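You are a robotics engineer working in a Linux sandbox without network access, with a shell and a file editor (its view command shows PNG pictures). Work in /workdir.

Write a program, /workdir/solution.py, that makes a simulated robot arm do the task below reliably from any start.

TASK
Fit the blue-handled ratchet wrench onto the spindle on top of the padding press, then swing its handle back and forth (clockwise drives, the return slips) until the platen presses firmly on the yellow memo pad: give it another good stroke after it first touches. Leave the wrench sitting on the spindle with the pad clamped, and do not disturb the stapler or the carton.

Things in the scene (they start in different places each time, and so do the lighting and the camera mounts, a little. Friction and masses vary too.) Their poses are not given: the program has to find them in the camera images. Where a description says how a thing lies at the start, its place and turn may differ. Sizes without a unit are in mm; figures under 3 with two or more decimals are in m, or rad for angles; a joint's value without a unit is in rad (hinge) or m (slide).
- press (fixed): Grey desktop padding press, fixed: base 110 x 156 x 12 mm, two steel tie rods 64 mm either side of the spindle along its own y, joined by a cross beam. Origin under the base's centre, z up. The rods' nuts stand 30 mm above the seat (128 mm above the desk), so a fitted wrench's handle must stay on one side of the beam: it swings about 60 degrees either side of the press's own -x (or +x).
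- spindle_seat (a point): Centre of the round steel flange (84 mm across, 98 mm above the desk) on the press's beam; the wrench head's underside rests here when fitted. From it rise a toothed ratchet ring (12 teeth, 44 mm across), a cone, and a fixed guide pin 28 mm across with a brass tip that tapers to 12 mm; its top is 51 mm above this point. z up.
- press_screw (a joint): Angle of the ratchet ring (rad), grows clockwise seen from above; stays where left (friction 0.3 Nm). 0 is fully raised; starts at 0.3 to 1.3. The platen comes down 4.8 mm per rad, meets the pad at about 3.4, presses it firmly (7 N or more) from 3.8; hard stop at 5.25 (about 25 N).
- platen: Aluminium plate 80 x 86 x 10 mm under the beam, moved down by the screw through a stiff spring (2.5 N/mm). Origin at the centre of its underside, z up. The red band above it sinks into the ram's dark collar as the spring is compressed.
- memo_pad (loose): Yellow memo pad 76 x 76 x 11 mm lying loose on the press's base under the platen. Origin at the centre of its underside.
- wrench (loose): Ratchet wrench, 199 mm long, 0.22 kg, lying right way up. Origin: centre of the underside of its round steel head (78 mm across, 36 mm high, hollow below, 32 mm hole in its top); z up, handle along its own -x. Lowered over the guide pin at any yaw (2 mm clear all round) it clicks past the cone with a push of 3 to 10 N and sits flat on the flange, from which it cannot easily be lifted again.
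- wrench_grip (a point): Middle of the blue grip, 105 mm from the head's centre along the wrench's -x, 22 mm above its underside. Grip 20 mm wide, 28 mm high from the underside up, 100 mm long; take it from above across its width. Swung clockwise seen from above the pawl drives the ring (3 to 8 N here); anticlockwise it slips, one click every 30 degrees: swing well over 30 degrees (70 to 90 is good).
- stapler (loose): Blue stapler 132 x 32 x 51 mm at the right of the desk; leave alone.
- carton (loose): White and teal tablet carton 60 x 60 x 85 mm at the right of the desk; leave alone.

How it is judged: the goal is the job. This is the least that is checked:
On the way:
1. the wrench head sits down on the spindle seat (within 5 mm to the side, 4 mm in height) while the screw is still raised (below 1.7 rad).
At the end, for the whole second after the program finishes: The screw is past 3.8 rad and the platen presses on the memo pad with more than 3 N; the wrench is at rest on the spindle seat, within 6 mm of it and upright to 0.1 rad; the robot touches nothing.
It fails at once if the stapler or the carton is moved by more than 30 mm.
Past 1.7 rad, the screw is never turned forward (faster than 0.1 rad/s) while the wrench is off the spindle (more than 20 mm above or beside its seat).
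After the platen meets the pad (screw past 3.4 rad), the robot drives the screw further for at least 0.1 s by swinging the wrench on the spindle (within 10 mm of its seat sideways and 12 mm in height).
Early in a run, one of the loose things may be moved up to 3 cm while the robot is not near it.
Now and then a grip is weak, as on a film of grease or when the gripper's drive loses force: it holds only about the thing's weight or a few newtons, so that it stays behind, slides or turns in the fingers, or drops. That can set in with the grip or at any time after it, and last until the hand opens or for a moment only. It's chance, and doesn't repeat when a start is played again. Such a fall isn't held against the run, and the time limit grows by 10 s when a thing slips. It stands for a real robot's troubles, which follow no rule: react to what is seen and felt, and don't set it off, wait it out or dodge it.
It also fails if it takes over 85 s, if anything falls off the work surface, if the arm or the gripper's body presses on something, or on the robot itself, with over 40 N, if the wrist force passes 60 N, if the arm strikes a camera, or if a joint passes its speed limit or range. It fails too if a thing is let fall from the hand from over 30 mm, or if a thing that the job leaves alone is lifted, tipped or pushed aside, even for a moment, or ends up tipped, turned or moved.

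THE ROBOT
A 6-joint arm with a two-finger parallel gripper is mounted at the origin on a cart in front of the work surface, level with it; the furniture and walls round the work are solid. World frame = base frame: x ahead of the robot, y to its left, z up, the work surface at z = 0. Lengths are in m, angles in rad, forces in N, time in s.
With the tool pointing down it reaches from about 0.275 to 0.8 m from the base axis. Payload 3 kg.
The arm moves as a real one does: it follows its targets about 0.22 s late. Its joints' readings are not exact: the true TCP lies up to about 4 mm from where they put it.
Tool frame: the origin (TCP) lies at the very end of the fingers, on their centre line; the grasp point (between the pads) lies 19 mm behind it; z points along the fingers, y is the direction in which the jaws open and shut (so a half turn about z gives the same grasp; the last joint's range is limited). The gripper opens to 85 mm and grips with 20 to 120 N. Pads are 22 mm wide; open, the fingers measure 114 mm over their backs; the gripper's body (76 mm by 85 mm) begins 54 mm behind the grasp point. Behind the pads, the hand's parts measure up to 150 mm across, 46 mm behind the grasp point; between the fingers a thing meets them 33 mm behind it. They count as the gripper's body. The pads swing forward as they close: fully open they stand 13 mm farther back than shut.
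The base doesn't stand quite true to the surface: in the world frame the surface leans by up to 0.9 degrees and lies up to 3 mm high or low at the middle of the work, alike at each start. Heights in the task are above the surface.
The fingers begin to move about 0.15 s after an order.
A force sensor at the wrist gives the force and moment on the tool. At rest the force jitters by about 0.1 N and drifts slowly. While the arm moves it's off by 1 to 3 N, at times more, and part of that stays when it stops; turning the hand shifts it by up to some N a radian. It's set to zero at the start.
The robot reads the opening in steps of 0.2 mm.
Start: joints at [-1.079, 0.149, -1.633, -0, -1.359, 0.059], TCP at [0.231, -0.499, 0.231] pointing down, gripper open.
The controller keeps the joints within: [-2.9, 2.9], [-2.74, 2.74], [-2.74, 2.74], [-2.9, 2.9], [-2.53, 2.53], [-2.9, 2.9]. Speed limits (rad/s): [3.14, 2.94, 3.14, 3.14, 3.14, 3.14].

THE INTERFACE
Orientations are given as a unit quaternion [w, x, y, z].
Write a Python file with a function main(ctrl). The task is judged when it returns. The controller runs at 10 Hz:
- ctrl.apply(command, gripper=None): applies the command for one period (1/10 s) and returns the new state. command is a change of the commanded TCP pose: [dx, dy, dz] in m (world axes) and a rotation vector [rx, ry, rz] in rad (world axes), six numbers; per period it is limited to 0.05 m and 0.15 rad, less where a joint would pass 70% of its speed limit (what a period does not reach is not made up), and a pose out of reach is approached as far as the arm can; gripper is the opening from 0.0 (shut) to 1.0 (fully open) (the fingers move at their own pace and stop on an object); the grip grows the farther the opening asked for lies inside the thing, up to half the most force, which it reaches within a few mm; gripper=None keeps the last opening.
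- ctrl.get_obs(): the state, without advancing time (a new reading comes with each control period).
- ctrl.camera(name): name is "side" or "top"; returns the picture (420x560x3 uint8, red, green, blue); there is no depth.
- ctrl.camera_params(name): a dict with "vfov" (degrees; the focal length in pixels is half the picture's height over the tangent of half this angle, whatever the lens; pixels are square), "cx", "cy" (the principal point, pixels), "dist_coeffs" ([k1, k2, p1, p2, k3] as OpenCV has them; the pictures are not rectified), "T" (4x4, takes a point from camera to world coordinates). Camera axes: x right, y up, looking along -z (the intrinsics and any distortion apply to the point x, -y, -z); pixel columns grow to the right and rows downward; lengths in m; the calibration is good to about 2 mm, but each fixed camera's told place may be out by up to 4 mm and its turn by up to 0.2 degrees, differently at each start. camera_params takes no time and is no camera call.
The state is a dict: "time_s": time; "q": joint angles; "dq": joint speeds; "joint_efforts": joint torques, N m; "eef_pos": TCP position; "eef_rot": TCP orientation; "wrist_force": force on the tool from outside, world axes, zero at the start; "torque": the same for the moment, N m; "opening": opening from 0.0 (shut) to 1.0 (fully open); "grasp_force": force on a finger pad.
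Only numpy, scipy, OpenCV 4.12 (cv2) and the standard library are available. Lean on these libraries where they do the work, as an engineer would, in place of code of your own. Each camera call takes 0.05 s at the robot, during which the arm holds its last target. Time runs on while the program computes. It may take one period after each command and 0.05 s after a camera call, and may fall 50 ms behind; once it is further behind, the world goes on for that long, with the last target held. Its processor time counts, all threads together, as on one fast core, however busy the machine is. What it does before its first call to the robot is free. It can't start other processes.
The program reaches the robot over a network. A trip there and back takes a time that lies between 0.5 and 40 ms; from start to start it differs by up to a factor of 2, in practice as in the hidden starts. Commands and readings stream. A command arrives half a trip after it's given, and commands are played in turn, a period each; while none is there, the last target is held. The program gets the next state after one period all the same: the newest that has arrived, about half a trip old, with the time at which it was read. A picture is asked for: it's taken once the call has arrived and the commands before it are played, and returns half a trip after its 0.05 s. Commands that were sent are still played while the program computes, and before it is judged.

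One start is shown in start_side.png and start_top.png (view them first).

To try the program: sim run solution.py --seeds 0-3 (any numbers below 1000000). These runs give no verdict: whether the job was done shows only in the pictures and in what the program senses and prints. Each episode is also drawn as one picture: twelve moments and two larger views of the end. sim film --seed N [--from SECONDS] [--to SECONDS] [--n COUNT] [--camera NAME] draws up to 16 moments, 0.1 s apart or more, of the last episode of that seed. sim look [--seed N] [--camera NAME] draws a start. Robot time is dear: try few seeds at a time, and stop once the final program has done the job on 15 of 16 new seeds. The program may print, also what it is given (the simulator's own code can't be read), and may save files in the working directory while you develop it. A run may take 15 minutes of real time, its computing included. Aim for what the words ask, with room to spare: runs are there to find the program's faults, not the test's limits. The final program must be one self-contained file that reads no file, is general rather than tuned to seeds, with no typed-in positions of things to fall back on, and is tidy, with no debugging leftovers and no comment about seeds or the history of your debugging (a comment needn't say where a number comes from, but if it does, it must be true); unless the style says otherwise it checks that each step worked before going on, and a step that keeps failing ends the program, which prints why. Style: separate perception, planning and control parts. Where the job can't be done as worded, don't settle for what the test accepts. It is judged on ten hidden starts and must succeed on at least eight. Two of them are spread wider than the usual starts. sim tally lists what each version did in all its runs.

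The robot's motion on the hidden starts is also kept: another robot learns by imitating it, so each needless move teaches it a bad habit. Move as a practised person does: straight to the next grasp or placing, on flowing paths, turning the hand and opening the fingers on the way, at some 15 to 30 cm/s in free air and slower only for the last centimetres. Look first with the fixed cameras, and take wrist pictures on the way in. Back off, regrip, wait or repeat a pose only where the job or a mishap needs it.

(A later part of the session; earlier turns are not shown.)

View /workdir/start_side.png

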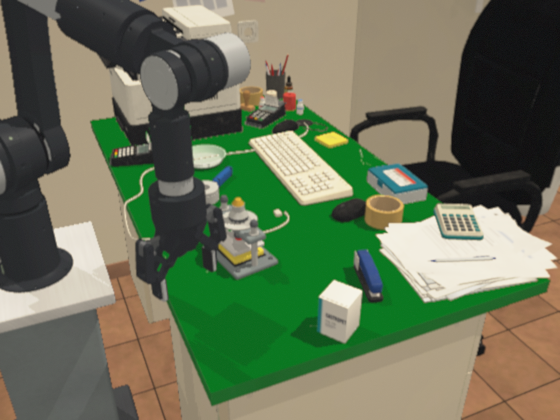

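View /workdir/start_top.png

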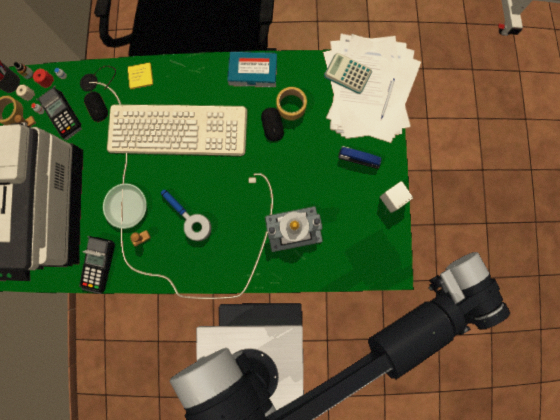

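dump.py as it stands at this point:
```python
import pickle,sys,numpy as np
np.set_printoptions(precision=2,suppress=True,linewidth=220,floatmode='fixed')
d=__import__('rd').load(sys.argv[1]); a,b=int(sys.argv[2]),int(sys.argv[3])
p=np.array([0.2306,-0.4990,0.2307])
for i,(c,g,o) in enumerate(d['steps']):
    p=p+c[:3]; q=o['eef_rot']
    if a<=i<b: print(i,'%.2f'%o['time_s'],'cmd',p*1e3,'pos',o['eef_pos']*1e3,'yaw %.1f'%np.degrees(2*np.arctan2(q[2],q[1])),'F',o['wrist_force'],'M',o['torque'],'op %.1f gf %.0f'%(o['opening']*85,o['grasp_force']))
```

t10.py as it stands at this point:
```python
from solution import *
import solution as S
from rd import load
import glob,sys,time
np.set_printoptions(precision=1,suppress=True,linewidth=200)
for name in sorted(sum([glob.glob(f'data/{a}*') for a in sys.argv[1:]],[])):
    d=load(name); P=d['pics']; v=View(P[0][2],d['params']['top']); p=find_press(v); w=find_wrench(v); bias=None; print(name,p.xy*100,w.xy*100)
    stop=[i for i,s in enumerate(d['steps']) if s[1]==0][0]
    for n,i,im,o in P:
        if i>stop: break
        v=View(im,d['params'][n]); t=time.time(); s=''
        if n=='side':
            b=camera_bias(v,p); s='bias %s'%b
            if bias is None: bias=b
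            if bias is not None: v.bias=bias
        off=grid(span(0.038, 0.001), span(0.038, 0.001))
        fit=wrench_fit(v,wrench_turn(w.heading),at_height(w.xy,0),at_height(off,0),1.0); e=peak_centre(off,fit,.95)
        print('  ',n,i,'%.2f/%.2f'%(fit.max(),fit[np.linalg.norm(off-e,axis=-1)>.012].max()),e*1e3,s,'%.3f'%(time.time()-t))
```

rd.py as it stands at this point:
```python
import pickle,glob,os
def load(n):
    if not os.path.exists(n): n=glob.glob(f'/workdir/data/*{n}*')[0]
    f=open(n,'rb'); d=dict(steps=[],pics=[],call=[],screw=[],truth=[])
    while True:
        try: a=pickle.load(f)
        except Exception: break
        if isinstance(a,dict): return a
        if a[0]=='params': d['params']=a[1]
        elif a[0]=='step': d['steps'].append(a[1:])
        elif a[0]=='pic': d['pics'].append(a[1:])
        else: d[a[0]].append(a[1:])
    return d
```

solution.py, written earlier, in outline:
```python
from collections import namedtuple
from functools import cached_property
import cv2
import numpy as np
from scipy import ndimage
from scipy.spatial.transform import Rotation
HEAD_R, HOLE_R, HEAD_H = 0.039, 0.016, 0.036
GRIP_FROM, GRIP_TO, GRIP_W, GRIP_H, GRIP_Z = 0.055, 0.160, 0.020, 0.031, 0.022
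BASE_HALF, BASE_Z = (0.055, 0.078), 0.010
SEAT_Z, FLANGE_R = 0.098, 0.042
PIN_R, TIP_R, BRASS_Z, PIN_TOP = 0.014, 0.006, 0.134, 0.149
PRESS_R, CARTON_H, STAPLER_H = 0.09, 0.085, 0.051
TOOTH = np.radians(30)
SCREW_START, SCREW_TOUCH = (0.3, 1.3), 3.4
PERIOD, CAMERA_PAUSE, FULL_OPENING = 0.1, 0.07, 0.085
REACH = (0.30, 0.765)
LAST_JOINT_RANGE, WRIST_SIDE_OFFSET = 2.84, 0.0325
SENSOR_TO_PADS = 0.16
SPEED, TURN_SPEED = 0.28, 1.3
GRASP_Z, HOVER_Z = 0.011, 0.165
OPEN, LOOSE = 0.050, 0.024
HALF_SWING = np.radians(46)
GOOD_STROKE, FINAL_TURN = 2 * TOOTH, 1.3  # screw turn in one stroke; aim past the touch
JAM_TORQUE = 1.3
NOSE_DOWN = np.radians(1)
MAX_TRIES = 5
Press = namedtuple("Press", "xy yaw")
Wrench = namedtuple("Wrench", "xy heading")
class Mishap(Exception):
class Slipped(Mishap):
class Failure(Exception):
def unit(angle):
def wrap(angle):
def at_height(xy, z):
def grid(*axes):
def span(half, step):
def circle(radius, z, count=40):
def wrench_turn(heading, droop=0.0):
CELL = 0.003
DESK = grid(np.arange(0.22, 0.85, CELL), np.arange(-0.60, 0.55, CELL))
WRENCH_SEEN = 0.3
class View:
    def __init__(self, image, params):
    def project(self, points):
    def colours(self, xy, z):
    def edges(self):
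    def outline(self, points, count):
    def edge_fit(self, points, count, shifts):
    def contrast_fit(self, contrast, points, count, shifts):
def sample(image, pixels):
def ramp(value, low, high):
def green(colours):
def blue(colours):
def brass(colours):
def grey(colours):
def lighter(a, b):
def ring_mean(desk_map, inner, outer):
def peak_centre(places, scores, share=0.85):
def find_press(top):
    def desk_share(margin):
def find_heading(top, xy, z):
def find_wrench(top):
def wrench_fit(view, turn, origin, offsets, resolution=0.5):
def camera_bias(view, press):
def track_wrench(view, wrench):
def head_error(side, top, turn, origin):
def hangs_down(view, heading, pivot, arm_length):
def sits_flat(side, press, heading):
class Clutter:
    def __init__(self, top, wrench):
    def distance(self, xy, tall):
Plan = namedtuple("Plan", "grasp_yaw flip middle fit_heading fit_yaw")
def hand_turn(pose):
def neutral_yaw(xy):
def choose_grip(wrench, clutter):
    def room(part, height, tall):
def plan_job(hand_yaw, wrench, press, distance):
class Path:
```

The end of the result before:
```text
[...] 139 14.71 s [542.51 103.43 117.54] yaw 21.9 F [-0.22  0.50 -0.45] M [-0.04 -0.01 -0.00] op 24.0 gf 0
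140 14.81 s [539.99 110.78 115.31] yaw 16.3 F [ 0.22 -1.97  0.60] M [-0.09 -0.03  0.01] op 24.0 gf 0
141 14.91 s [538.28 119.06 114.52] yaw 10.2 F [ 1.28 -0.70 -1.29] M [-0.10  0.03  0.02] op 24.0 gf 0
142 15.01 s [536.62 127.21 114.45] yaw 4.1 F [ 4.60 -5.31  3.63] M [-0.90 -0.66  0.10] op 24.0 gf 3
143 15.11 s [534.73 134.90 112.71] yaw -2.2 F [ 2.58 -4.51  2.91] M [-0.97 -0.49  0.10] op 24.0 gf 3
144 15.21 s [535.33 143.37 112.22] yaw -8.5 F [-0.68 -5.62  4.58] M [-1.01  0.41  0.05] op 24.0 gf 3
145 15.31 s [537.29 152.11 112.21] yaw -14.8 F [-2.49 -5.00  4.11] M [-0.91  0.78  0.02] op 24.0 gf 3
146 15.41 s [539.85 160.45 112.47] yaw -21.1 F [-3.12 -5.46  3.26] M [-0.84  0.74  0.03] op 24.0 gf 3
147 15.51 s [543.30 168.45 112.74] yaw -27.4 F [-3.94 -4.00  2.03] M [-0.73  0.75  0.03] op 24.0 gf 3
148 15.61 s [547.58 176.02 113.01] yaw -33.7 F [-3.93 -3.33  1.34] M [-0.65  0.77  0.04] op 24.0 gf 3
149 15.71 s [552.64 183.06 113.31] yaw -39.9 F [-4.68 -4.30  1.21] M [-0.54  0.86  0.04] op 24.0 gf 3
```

```bash
cd /workdir; python3 dump.py r26296_63671 22 48;python3 dump.py r26296_63671 84 130 | cut -c1-10,40-; python3 dump.py r26296_89506 82 125 | cut -c1-10,40-;  python3 dump.py r26296_63462 0 300 | awk '{s=$0; sub(/.*F \[/,"",s); sub(/\].*/,"",s); split(s,a," "); if (a[1]*a[1]+a[2]*a[2]+a[3]*a[3]>250) print}'; python3 t9.py r26296 r26331
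```

View /workdir/z.png

```text
22 2.59 cmd [426.57  56.61 185.86] pos [403.61  -4.51 191.96] yaw 18.2 F [-1.10 -0.87  0.83] M [-0.00  0.02  0.00] op 50.1 gf 0
23 2.69 cmd [436.04  83.45 183.32] pos [412.20  19.70 190.39] yaw 22.4 F [ 0.57 -0.59  1.34] M [-0.02  0.01  0.00] op 50.1 gf 0
24 2.79 cmd [445.50 110.29 178.44] pos [421.47  45.14 188.61] yaw 26.7 F [0.15 0.36 0.10] M [0.00 0.01 0.00] op 50.1 gf 0
25 2.89 cmd [454.78 136.59 169.48] pos [430.95  71.36 186.02] yaw 31.2 F [-0.68 -0.53 -0.64] M [-0.00  0.01 -0.00] op 50.1 gf 0
26 2.99 cmd [467.36 172.25 144.17] pos [440.59  97.84 181.48] yaw 35.6 F [-1.17 -1.27  1.65] M [-0.03  0.03 -0.00] op 50.1 gf 0
27 3.17 cmd [471.69 184.54 125.32] pos [458.51 147.03 160.16] yaw 43.8 F [ 0.86 -0.22 -0.05] M [ 0.06 -0.03  0.02] op 50.1 gf 0
28 3.27 cmd [473.75 190.37 106.02] pos [463.15 163.68 147.43] yaw 46.6 F [ 0.37 -0.97  0.10] M [0.03 0.00 0.02] op 50.1 gf 0
29 3.38 cmd [474.25 191.78  87.05] pos [467.42 175.95 132.54] yaw 48.6 F [0.02 0.32 1.79] M [0.04 0.00 0.01] op 50.1 gf 0
30 3.48 cmd [474.25 191.80  68.20] pos [470.68 184.01 115.64] yaw 49.8 F [-1.37  0.94 -1.14] M [0.01 0.02 0.00] op 50.1 gf 0
31 3.58 cmd [474.25 191.80  49.73] pos [475.13 189.48  99.99] yaw 50.5 F [-0.48  2.06 -0.38] M [ 0.02 -0.01  0.01] op 50.1 gf 0
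32 3.67 cmd [474.25 191.80  33.59] pos [476.75 191.73  82.22] yaw 50.8 F [-0.07  0.21 -0.45] M [-0.00  0.01  0.00] op 50.1 gf 0
33 3.77 cmd [474.25 191.80  21.58] pos [476.82 192.33  64.02] yaw 50.9 F [-0.63  0.31 -0.36] M [0.00 0.02 0.00] op 50.1 gf 0
34 3.88 cmd [474.25 191.80  14.39] pos [476.80 192.53  47.84] yaw 51.0 F [-0.74 -0.01  0.31] M [-0.00  0.02 -0.01] op 50.1 gf 0
35 3.98 cmd [474.25 191.80  11.43] pos [476.53 192.49  34.04] yaw 51.0 F [ 0.21 -0.62 -0.26] M [-0.00  0.01  0.02] op 50.1 gf 0
36 4.08 cmd [474.25 191.80  10.95] pos [475.56 192.04  23.17] yaw 51.0 F [-0.45  0.29 -1.08] M [0.00 0.01 0.01] op 50.1 gf 0
37 4.17 cmd [474.25 191.80  10.95] pos [474.82 191.69  16.80] yaw 51.0 F [-0.74 -0.64  0.05] M [-0.01  0.02  0.02] op 50.1 gf 0
38 4.28 cmd [474.25 191.80  10.95] pos [474.65 191.65  14.00] yaw 51.0 F [-0.24 -0.24 -0.25] M [-0.01  0.01  0.02] op 50.1 gf 0
39 4.38 cmd [474.25 191.80  10.95] pos [474.66 191.66  12.90] yaw 51.0 F [-0.26 -0.04  0.21] M [0.01 0.01 0.00] op 50.1 gf 0
40 4.47 cmd [474.25 191.80  12.95] pos [474.62 191.67  12.39] yaw 51.0 F [-0.15  0.12 -0.19] M [0.01 0.01 0.01] op 47.6 gf 0
41 4.58 cmd [474.25 191.80  12.95] pos [474.60 191.66  12.34] yaw 51.0 F [-0.06  0.04  0.25] M [0.00 0.01 0.01] op 33.0 gf 0
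42 4.67 cmd [474.25 191.80  12.95] pos [474.76 191.73  12.54] yaw 51.0 F [-1.87  0.03 17.09] M [ 0.04  0.30 -0.20] op 18.7 gf 58
43 4.78 cmd [474.25 191.80  13.56] pos [474.82 191.70  12.54] yaw 51.1 F [ 0.41 -0.91 21.38] M [-0.17 -0.07  0.12] op 18.7 gf 60
44 4.88 cmd [474.25 191.80  17.63] pos [474.80 191.70  12.54] yaw 51.1 F [ 0.29 -0.80 21.38] M [-0.15 -0.07  0.11] op 18.7 gf 60
45 4.97 cmd [474.25 191.80  27.69] pos [474.79 191.70  12.52] yaw 51.1 F [ 0.59 -0.79 20.34] M [-0.15 -0.08  0.13] op 18.7 gf 60
46 5.08 cmd [474.25 191.80  44.67] pos [473.15 190.95  13.96] yaw 51.1 F [-0.72  0.72 -3.37] M [ 0.15 -0.08 -0.00] op 18.7 gf 58
47 5.17 cmd [474.25 191.80  67.64] pos [470.36 189.62  21.84] yaw 51.1 F [ 0.32 -1.44 -3.90] M [ 0.11 -0.10  0.01] op 18.7 gf 58
84 9.11 cm[516.52 -74.31 111.40] yaw 37.9 F [-2.67  1.93 -2.00] M [ 0.31  0.41 -0.24] op 18.7 gf 58
85 9.21 cm[516.52 -74.31 110.50] yaw 37.9 F [-2.51  1.80 -2.02] M [ 0.30  0.37 -0.23] op 18.7 gf 58
86 9.31 cm[516.48 -73.99 109.55] yaw 38.0 F [-2.60  0.20 -1.08] M [ 0.01  0.47 -0.13] op 18.7 gf 58
87 9.41 cm[516.57 -73.80 108.92] yaw 38.0 F [-3.48 -0.20  4.89] M [-0.22  0.82 -0.11] op 18.7 gf 59
88 9.51 cm[516.71 -73.76 108.48] yaw 38.0 F [-3.96  0.84  9.92] M [-0.10  1.15 -0.15] op 18.7 gf 60
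89 9.61 cm[516.74 -73.70 108.32] yaw 38.0 F [ 0.02  0.39 -0.10] M [-0.01 -0.03  0.00] op 21.0 gf 0
90 9.71 cm[516.85 -73.71 108.35] yaw 38.0 F [-0.72  0.21  0.05] M [-0.01  0.03  0.01] op 24.0 gf 0
91 9.81 cm[516.85 -72.88 108.26] yaw 37.9 F [-0.03 -0.21  0.23] M [ 0.00 -0.02  0.01] op 24.0 gf 0
92 9.99 cm[514.65 -73.08 107.93] yaw 38.0 F [-0.11  0.32 -0.07] M [0.00 0.00 0.01] op 24.0 gf 0
93 10.09 c [515.89 -73.45 109.14] yaw 37.9 F [-0.36  0.12 -0.15] M [ 0.01 -0.00  0.01] op 24.0 gf 0
94 10.19 c [516.88 -73.87 110.23] yaw 37.2 F [-0.91  0.02 -0.45] M [-0.00  0.02  0.00] op 24.0 gf 0
95 10.29 c [518.95 -74.19 111.73] yaw 35.4 F [-1.77  0.92  0.08] M [0.02 0.20 0.02] op 24.0 gf 0
96 10.39 c [522.19 -76.55 112.55] yaw 31.9 F [-1.35 -0.46  0.96] M [0.03 0.01 0.01] op 24.0 gf 0
97 10.49 cpos [525.59 -82.15 111.67] yaw 27.0 F [-0.10 -0.20  0.26] M [0.01 0.01 0.01] op 24.0 gf 0
98 10.59 cpos [528.17 -89.28 109.70] yaw 21.3 F [0.02 0.45 1.57] M [0.08 0.00 0.01] op 24.0 gf 0
99 10.69 cpos [530.25 -97.18 107.89] yaw 15.3 F [-2.07  1.34  1.00] M [0.07 0.01 0.00] op 24.0 gf 0
100 10.79  pos [ 532.09 -105.62  107.10] yaw 9.1 F [-0.97  0.70  0.39] M [ 0.07 -0.00  0.02] op 24.0 gf 0
101 10.89  pos [ 533.39 -114.29  107.03] yaw 2.8 F [-1.13  0.93  0.10] M [ 0.06 -0.03  0.01] op 24.0 gf 0
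102 10.99  pos [ 533.81 -123.05  107.24] yaw -3.5 F [2.71 2.30 0.01] M [ 0.23 -0.18  0.00] op 24.0 gf 1
103 11.09  pos [ 533.69 -131.39  107.87] yaw -9.7 F [ 5.41  5.20 -0.55] M [ 0.85 -0.92  0.03] op 24.0 gf 3
104 11.19  pos [ 532.77 -139.90  108.68] yaw -16.0 F [10.40  3.22 -0.25] M [ 0.32 -2.11  0.17] op 24.0 gf 7
105 11.29  pos [ 530.77 -148.49  108.88] yaw -22.2 F [16.14 -2.56 -1.13] M [-0.47 -3.19  0.30] op 24.0 gf 11
106 11.39  pos [ 528.33 -157.22  108.92] yaw -28.5 F [18.20 -5.52 -2.53] M [-1.27 -3.46  0.49] op 24.0 gf 16
107 11.49  pos [ 525.23 -166.08  109.51] yaw -34.8 F [17.32 -9.27 -3.51] M [-1.88 -3.19  0.71] op 24.0 gf 20
108 11.59  pos [ 521.13 -174.01  110.36] yaw -40.8 F [ 21.71 -16.15  -4.76] M [-3.00 -3.94  0.81] op 24.0 gf 22
109 11.69  pos [ 517.10 -180.46  111.21] yaw -45.9 F [ 23.29 -19.24  -5.00] M [-3.66 -4.29  0.77] op 24.0 gf 25
110 11.79  pos [ 513.90 -185.09  111.89] yaw -49.5 F [ 24.43 -23.86  -7.81] M [-4.40 -4.59  0.80] op 24.0 gf 26
111 11.89  pos [ 511.93 -187.69  112.25] yaw -51.6 F [ 24.69 -24.54  -7.17] M [-4.77 -4.62  0.82] op 24.0 gf 26
112 11.99  pos [ 511.09 -188.76  112.37] yaw -52.5 F [ 25.48 -25.77  -7.12] M [-4.88 -4.60  0.83] op 24.0 gf 26
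113 12.09  pos [ 511.05 -188.83  112.40] yaw -52.3 F [ 25.13 -25.19  -6.77] M [-4.76 -4.58  0.74] op 24.0 gf 24
114 12.19  pos [ 510.81 -188.43  112.30] yaw -50.3 F [ 12.41 -12.00  -2.35] M [-2.28 -2.35  0.24] op 24.0 gf 10
115 12.29  pos [ 509.28 -183.55  111.52] yaw -46.1 F [-0.44 -0.13 -0.69] M [-0.00  0.04 -0.00] op 24.0 gf 0
116 12.39  pos [ 513.21 -176.77  111.18] yaw -40.0 F [-0.78  0.34 -0.01] M [-0.02  0.05 -0.01] op 24.0 gf 0
117 12.49  pos [ 519.52 -168.98  111.53] yaw -33.1 F [-1.49  0.20  0.36] M [-0.02  0.06 -0.00] op 24.0 gf 0
118 12.59  pos [ 524.33 -159.89  111.75] yaw -25.7 F [-0.13 -0.73 -1.77] M [-0.04  0.05  0.01] op 24.0 gf 0
119 12.69  pos [ 528.18 -150.09  111.93] yaw -18.1 F [-1.32  0.19  0.14] M [-0.05  0.08  0.01] op 24.0 gf 0
120 12.79  pos [ 530.91 -139.80  112.02] yaw -10.4 F [-1.83 -0.70  0.42] M [-0.11  0.14 -0.01] op 24.0 gf 0
121 12.89  pos [ 533.34 -129.55  112.01] yaw -2.7 F [-2.72 -0.06  1.05] M [-0.06  0.09  0.01] op 24.0 gf 0
122 12.99 s [ 534.81 -118.98  112.03] yaw 5.1 F [ 0.15  0.55 -0.05] M [-0.00 -0.02 -0.00] op 24.0 gf 0
123 13.09 s [ 532.85 -108.31  111.99] yaw 12.8 F [ 0.10 -0.58  0.91] M [-0.06 -0.09 -0.00] op 24.0 gf 0
124 13.19 s [529.39 -98.12 112.34] yaw 20.3 F [ 0.29 -0.41 -1.24] M [-0.05 -0.08  0.00] op 24.0 gf 0
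125 13.29 s [525.34 -89.29 112.84] yaw 27.1 F [ 3.10 -1.56 -0.29] M [-0.19 -0.38  0.01] op 24.0 gf 1
126 13.39 s [521.61 -82.83 113.24] yaw 32.1 F [-1.56 -0.67 -0.23] M [0.00 0.00 0.00] op 24.0 gf 0
127 13.49 s [519.24 -79.02 113.49] yaw 35.2 F [-0.17 -0.24 -0.19] M [ 0.01 -0.00  0.01] op 24.0 gf 0
128 13.59 s [518.22 -77.36 113.59] yaw 36.6 F [-0.26 -0.30 -0.73] M [-0.03  0.02  0.01] op 24.0 gf 0
129 13.69 s [518.18 -76.87 113.83] yaw 36.8 F [-0.64 -0.43 -0.28] M [-0.04  0.02  0.01] op 24.0 gf 0
82 8.96 cm[453.83 116.82 109.66] yaw -37.8 F [ 1.20 -0.33  0.03] M [-0.02 -0.01 -0.01] op 24.0 gf 0
83 9.06 cm[454.91 116.61 111.19] yaw -37.7 F [0.73 0.13 0.09] M [ 0.01 -0.02 -0.02] op 24.0 gf 0
84 9.16 cm[454.63 116.01 112.01] yaw -36.8 F [ 0.42 -0.37  0.12] M [-0.00 -0.01 -0.01] op 24.0 gf 0
85 9.26 cm[452.51 115.14 112.31] yaw -34.0 F [ 0.45  1.77 -0.34] M [ 0.04 -0.09 -0.02] op 24.0 gf 0
86 9.36 cm[449.05 111.32 112.45] yaw -29.3 F [1.15 1.32 0.79] M [ 0.04 -0.08 -0.02] op 24.0 gf 0
87 9.46 cm[445.48 104.01 112.73] yaw -23.1 F [-0.11  0.88 -1.34] M [ 0.07 -0.05 -0.01] op 24.0 gf 0
88 9.56 cm[442.52  94.96 113.12] yaw -16.2 F [-0.85  1.92  0.37] M [ 0.25  0.09 -0.02] op 24.0 gf 1
89 9.66 cm[440.68  85.00 113.53] yaw -8.7 F [0.22 0.01 0.12] M [ 0.07 -0.02 -0.01] op 24.0 gf 0
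90 9.76 cm[440.19  74.60 114.00] yaw -1.2 F [1.06 1.23 0.85] M [ 0.06  0.06 -0.01] op 24.0 gf 0
91 9.86 cm[440.98  64.14 114.38] yaw 6.5 F [ 0.59 -0.03  0.61] M [ 0.09  0.08 -0.01] op 24.0 gf 0
92 9.96 cm[442.38  53.63 114.44] yaw 14.2 F [0.44 1.34 0.19] M [ 0.16  0.22 -0.01] op 24.0 gf 0
93 10.06 c [443.74  43.27 114.55] yaw 22.0 F [ 1.27  1.40 -1.12] M [ 0.11 -0.03 -0.03] op 24.0 gf 0
94 10.16 c [447.98  33.67 115.45] yaw 29.7 F [-0.44  0.83 -0.07] M [ 0.05  0.10 -0.02] op 24.0 gf 0
95 10.26 c [454.14  25.03 116.08] yaw 37.2 F [ 1.42  1.11 -0.08] M [0.03 0.12 0.00] op 24.0 gf 0
96 10.36 c [460.41  17.76 116.34] yaw 43.9 F [ 0.28  1.21 -0.24] M [ 0.02  0.12 -0.02] op 24.0 gf 0
97 10.46 c [465.36  12.53 116.34] yaw 48.8 F [-1.45  1.17 -0.08] M [ 0.06  0.42 -0.02] op 24.0 gf 1
98 10.56 c [468.29   9.46 116.38] yaw 51.9 F [ 0.64  0.91 -0.04] M [0.03 0.00 0.00] op 24.0 gf 0
99 10.66 c [469.98   7.95 116.54] yaw 53.3 F [0.89 1.23 0.38] M [0.02 0.01 0.00] op 24.0 gf 0
100 10.76 s [470.17   6.75 116.79] yaw 53.3 F [ 1.17  0.46 -0.19] M [-0.00 -0.04  0.00] op 24.0 gf 0
101 10.86 s [469.93   6.24 116.86] yaw 51.4 F [ 0.48  0.77 -0.23] M [ 0.01 -0.02  0.00] op 24.0 gf 0
102 10.96 s [468.31   6.60 116.10] yaw 47.4 F [0.77 0.08 1.17] M [-0.14 -0.43  0.00] op 24.0 gf 1
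103 11.06 s [462.30  10.23 113.99] yaw 42.4 F [ 1.52  0.35 -1.33] M [-0.06 -0.07 -0.01] op 24.0 gf 0
104 11.16 s [456.50  16.12 111.82] yaw 36.7 F [ 0.98  0.90 -0.53] M [-0.06 -0.04 -0.01] op 24.0 gf 0
105 11.26 s [452.72  22.67 110.61] yaw 30.6 F [ 3.60 -4.82  6.08] M [-1.13 -0.39  0.04] op 24.0 gf 3
106 11.36 s [449.16  29.76 110.45] yaw 24.5 F [ 3.16 -6.51  4.23] M [-0.97 -0.34  0.03] op 24.0 gf 3
107 11.46 s [446.09  37.82 110.47] yaw 18.2 F [ 2.86 -4.72  4.79] M [-0.96 -0.27  0.05] op 24.0 gf 3
108 11.56 s [443.87  46.22 110.59] yaw 11.9 F [ 2.51 -4.69  4.90] M [-0.98 -0.09  0.04] op 24.0 gf 3
109 11.66 s [442.55  54.82 110.71] yaw 5.6 F [ 1.27 -5.62  3.81] M [-1.00  0.10  0.04] op 24.0 gf 3
110 11.76 s [441.51  63.38 110.74] yaw -0.6 F [ 4.47 -3.58  3.61] M [-0.80 -0.61  0.09] op 24.0 gf 2
111 11.86 s [440.37  71.65 110.82] yaw -6.9 F [ 3.92 -4.49  0.84] M [-0.83 -0.63  0.09] op 24.0 gf 2
112 11.96 s [441.59  80.14 111.73] yaw -13.2 F [ 1.88 -3.76  0.34] M [-0.86 -0.13  0.06] op 24.0 gf 2
113 12.06 s [443.92  88.48 111.91] yaw -19.5 F [-0.64 -4.74 -0.94] M [-0.75  0.51  0.03] op 24.0 gf 2
114 12.16 s [447.00  96.33 111.93] yaw -25.5 F [-5.48 -1.82  1.10] M [-0.60  0.83  0.00] op 24.0 gf 2
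115 12.26 s [449.99 102.82 112.12] yaw -30.6 F [-4.88 -3.06  1.11] M [-0.54  0.78  0.02] op 24.0 gf 2
116 12.36 s [452.49 107.36 112.21] yaw -34.2 F [-3.75 -2.23  0.16] M [-0.47  0.76  0.02] op 24.0 gf 2
117 12.46 s [453.98 109.87 112.22] yaw -36.2 F [-3.16 -2.85  0.24] M [-0.48  0.70  0.02] op 24.0 gf 2
118 12.56 s [454.91 111.44 112.50] yaw -37.0 F [-2.96 -2.79 -0.86] M [-0.53  0.58  0.04] op 24.0 gf 2
119 12.66 s [455.14 112.15 112.68] yaw -36.7 F [-2.62 -2.66 -0.65] M [-0.48  0.46  0.04] op 24.0 gf 2
120 12.76 s [455.13 112.15 112.75] yaw -34.1 F [-2.53 -0.55 -0.77] M [-0.17  0.55 -0.01] op 24.0 gf 1
121 12.86 s [453.23 110.12 113.20] yaw -29.3 F [ 1.21 -0.95 -0.37] M [-0.06  0.07 -0.01] op 24.0 gf 0
122 12.96 s [449.71 103.29 113.57] yaw -23.1 F [ 1.23  0.14 -0.29] M [ 0.01  0.00 -0.01] op 24.0 gf 0
123 13.06 s [446.79  94.29 114.12] yaw -16.1 F [ 1.13 -0.42 -0.31] M [ 0.00  0.01 -0.01] op 24.0 gf 0
124 13.16 s [444.96  84.28 114.59] yaw -8.7 F [ 2.31  0.78 -0.11] M [ 0.04 -0.02 -0.01] op 24.0 gf 0
37 4.20 cmd [649.68  20.82  12.92] pos [650.32  20.56  13.90] yaw -63.8 F [-1.55  2.54 16.56] M [ 0.54 -0.33  0.07] op 49.4 gf 9
38 4.30 cmd [649.68  20.82  12.92] pos [655.79  23.12  14.98] yaw -63.7 F [19.70 16.86 44.75] M [ 3.48 -5.07  0.32] op 35.8 gf 22
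39 4.40 cmd [649.68  20.82  12.92] pos [656.86  23.84  15.08] yaw -63.6 F [ 1.85  1.68 23.20] M [ 0.42 -0.81  0.43] op 21.0 gf 25
40 4.50 cmd [649.68  20.82  12.92] pos [655.52  23.72  15.30] yaw -63.7 F [ 4.76 -0.28 24.60] M [-0.03 -1.16 -0.08] op 19.2 gf 56
41 4.60 cmd [649.68  20.82  13.53] pos [655.50  23.70  15.28] yaw -63.7 F [ 4.77 -0.19 24.61] M [-0.03 -1.18 -0.07] op 19.2 gf 56
42 4.70 cmd [649.68  20.82  17.60] pos [655.49  23.73  15.26] yaw -63.7 F [ 4.85 -0.22 24.63] M [-0.03 -1.17 -0.07] op 19.2 gf 56
43 4.80 cmd [649.68  20.82  27.64] pos [655.33  23.70  15.31] yaw -63.7 F [ 6.27 -0.43 24.03] M [-0.07 -1.44 -0.07] op 19.2 gf 56
258 26.67 cmd [ 556.54 -170.34  110.50] pos [ 559.96 -169.78  113.77] yaw -15.7 F [13.51 11.73  0.83] M [ 2.19 -2.54  0.08] op 24.0 gf 7
259 26.77 cmd [ 557.15 -169.14  110.50] pos [ 559.84 -170.88  113.95] yaw -16.1 F [11.16 11.67  1.18] M [ 2.04 -2.32  0.05] op 24.0 gf 6
26296_63462 [ 48.7 -16.1] side 0.58/0.43 [ 6.8 -6.6] top 0.53/0.36 [ 9.  -7.8] side-top [-2.3  1.1] joint [ 8.2 -7.4  0.2] [(0, array([-4.3, -0.4])), (25, array([-4.3, -0.4]))]
26296_63671 [ 44.1 -13.2] side 0.63/0.47 [-14.3  -7.7] top 0.55/0.33 [-13.2  -8.6] side-top [-1.1  0.9] joint [-13.3  -8.4   0.1] [(0, array([-1.8, -1.1])), (27, array([-1.9, -1. ]))]
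26296_86618 [59.3 17.7] side 0.61/0.44 [-0.4 -4.7] top 0.56/0.36 [1.2 1.2] side-top [-1.6 -5.9] joint [ 1.6  1.4 -1.8] [(0, array([ 0.4, -2.4])), (46, array([ 0.5, -2.7]))]
26296_89506 [52.8  6.2] side 0.54/0.39 [ 9.3 -7.1] top 0.65/0.42 [ 9.5 -5.7] side-top [-0.2 -1.4] joint [ 9.5 -5.6 -0.4] [(0, array([ 1.3, -0.2])), (17, array([ 1.1, -0.5]))]
26331_24433 [61.9 10.2] side 0.50/0.36 [ 2.  -5.2] top 0.47/0.29 [ 2.2 -1.3] side-top [-0.1 -3.8] joint [ 2.6 -1.3 -1.1] [(0, array([-1.6, -2.1])), (16, array([-1.6, -2.1]))]
```

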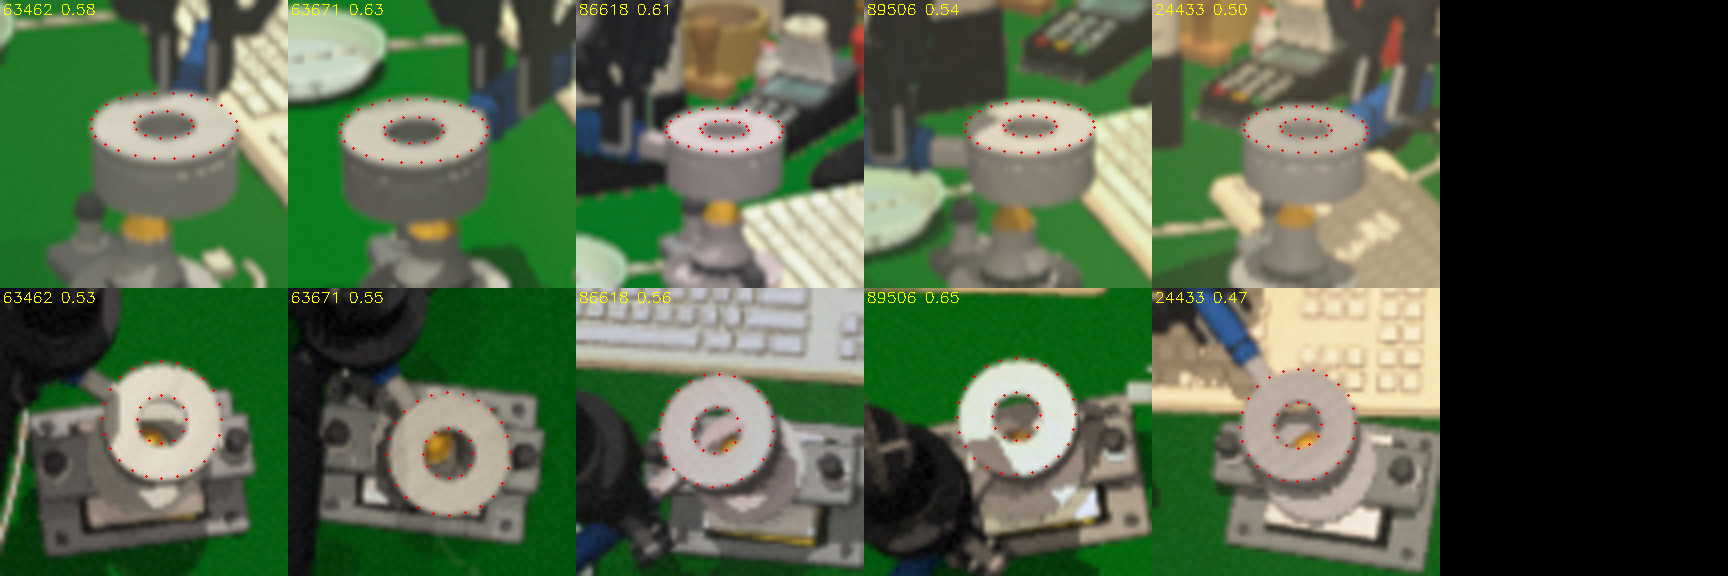

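```bash
cd /workdir; python3 t10.py r26296_63671; python3 - <<'E'
from solution import *
from rd import load
d=load('r26296_63671'); P=d['pics']; w=find_wrench(View(P[0][2],d['params']['top'])); T=[]
for n,i,im,o in P[:5]:
    v=View(im,d['params'][n]); c=v.project(at_height(w.xy+.05*unit(w.heading),.02)).astype(int); K=4
    t=cv2.resize(im[c[1]-45:c[1]+45,c[0]-45:c[0]+45,::-1],None,fx=K,fy=K,interpolation=cv2.INTER_CUBIC)
    for u in v.project(at_height(w.xy,0)+circle(HEAD_R,HEAD_H,24)): cv2.circle(t,tuple(np.round((u-c+45.5)*K-.5).astype(int)),1,(0,0,255),-1)
    cv2.putText(t,'%d %.2f'%(i,o['time_s']),(2,14),0,.5,(0,255,255)); T.append(t)
cv2.imwrite('z.png',np.hstack(T))
E
sim film --seed 7 --from 2.8 --to 4.3 --n 16 --camera side
```

View /workdir/z.png

```text
data/r26296_63671.pkl [ 44.1 -13.2] [42.4 13. ]
   top 0 0.85/0.36 [-0.   0.1]  0.016
   side 0 0.10/0.10 [15.9 20. ] bias [-1.8 -1.1] 0.022
   top 21 0.49/0.24 [0.  0.5]  0.013
   side 27 0.52/0.35 [ 0.5 -3.8] bias [-1.9 -1. ] 0.023
picture: /workdir/pics/part_2_7.png
```

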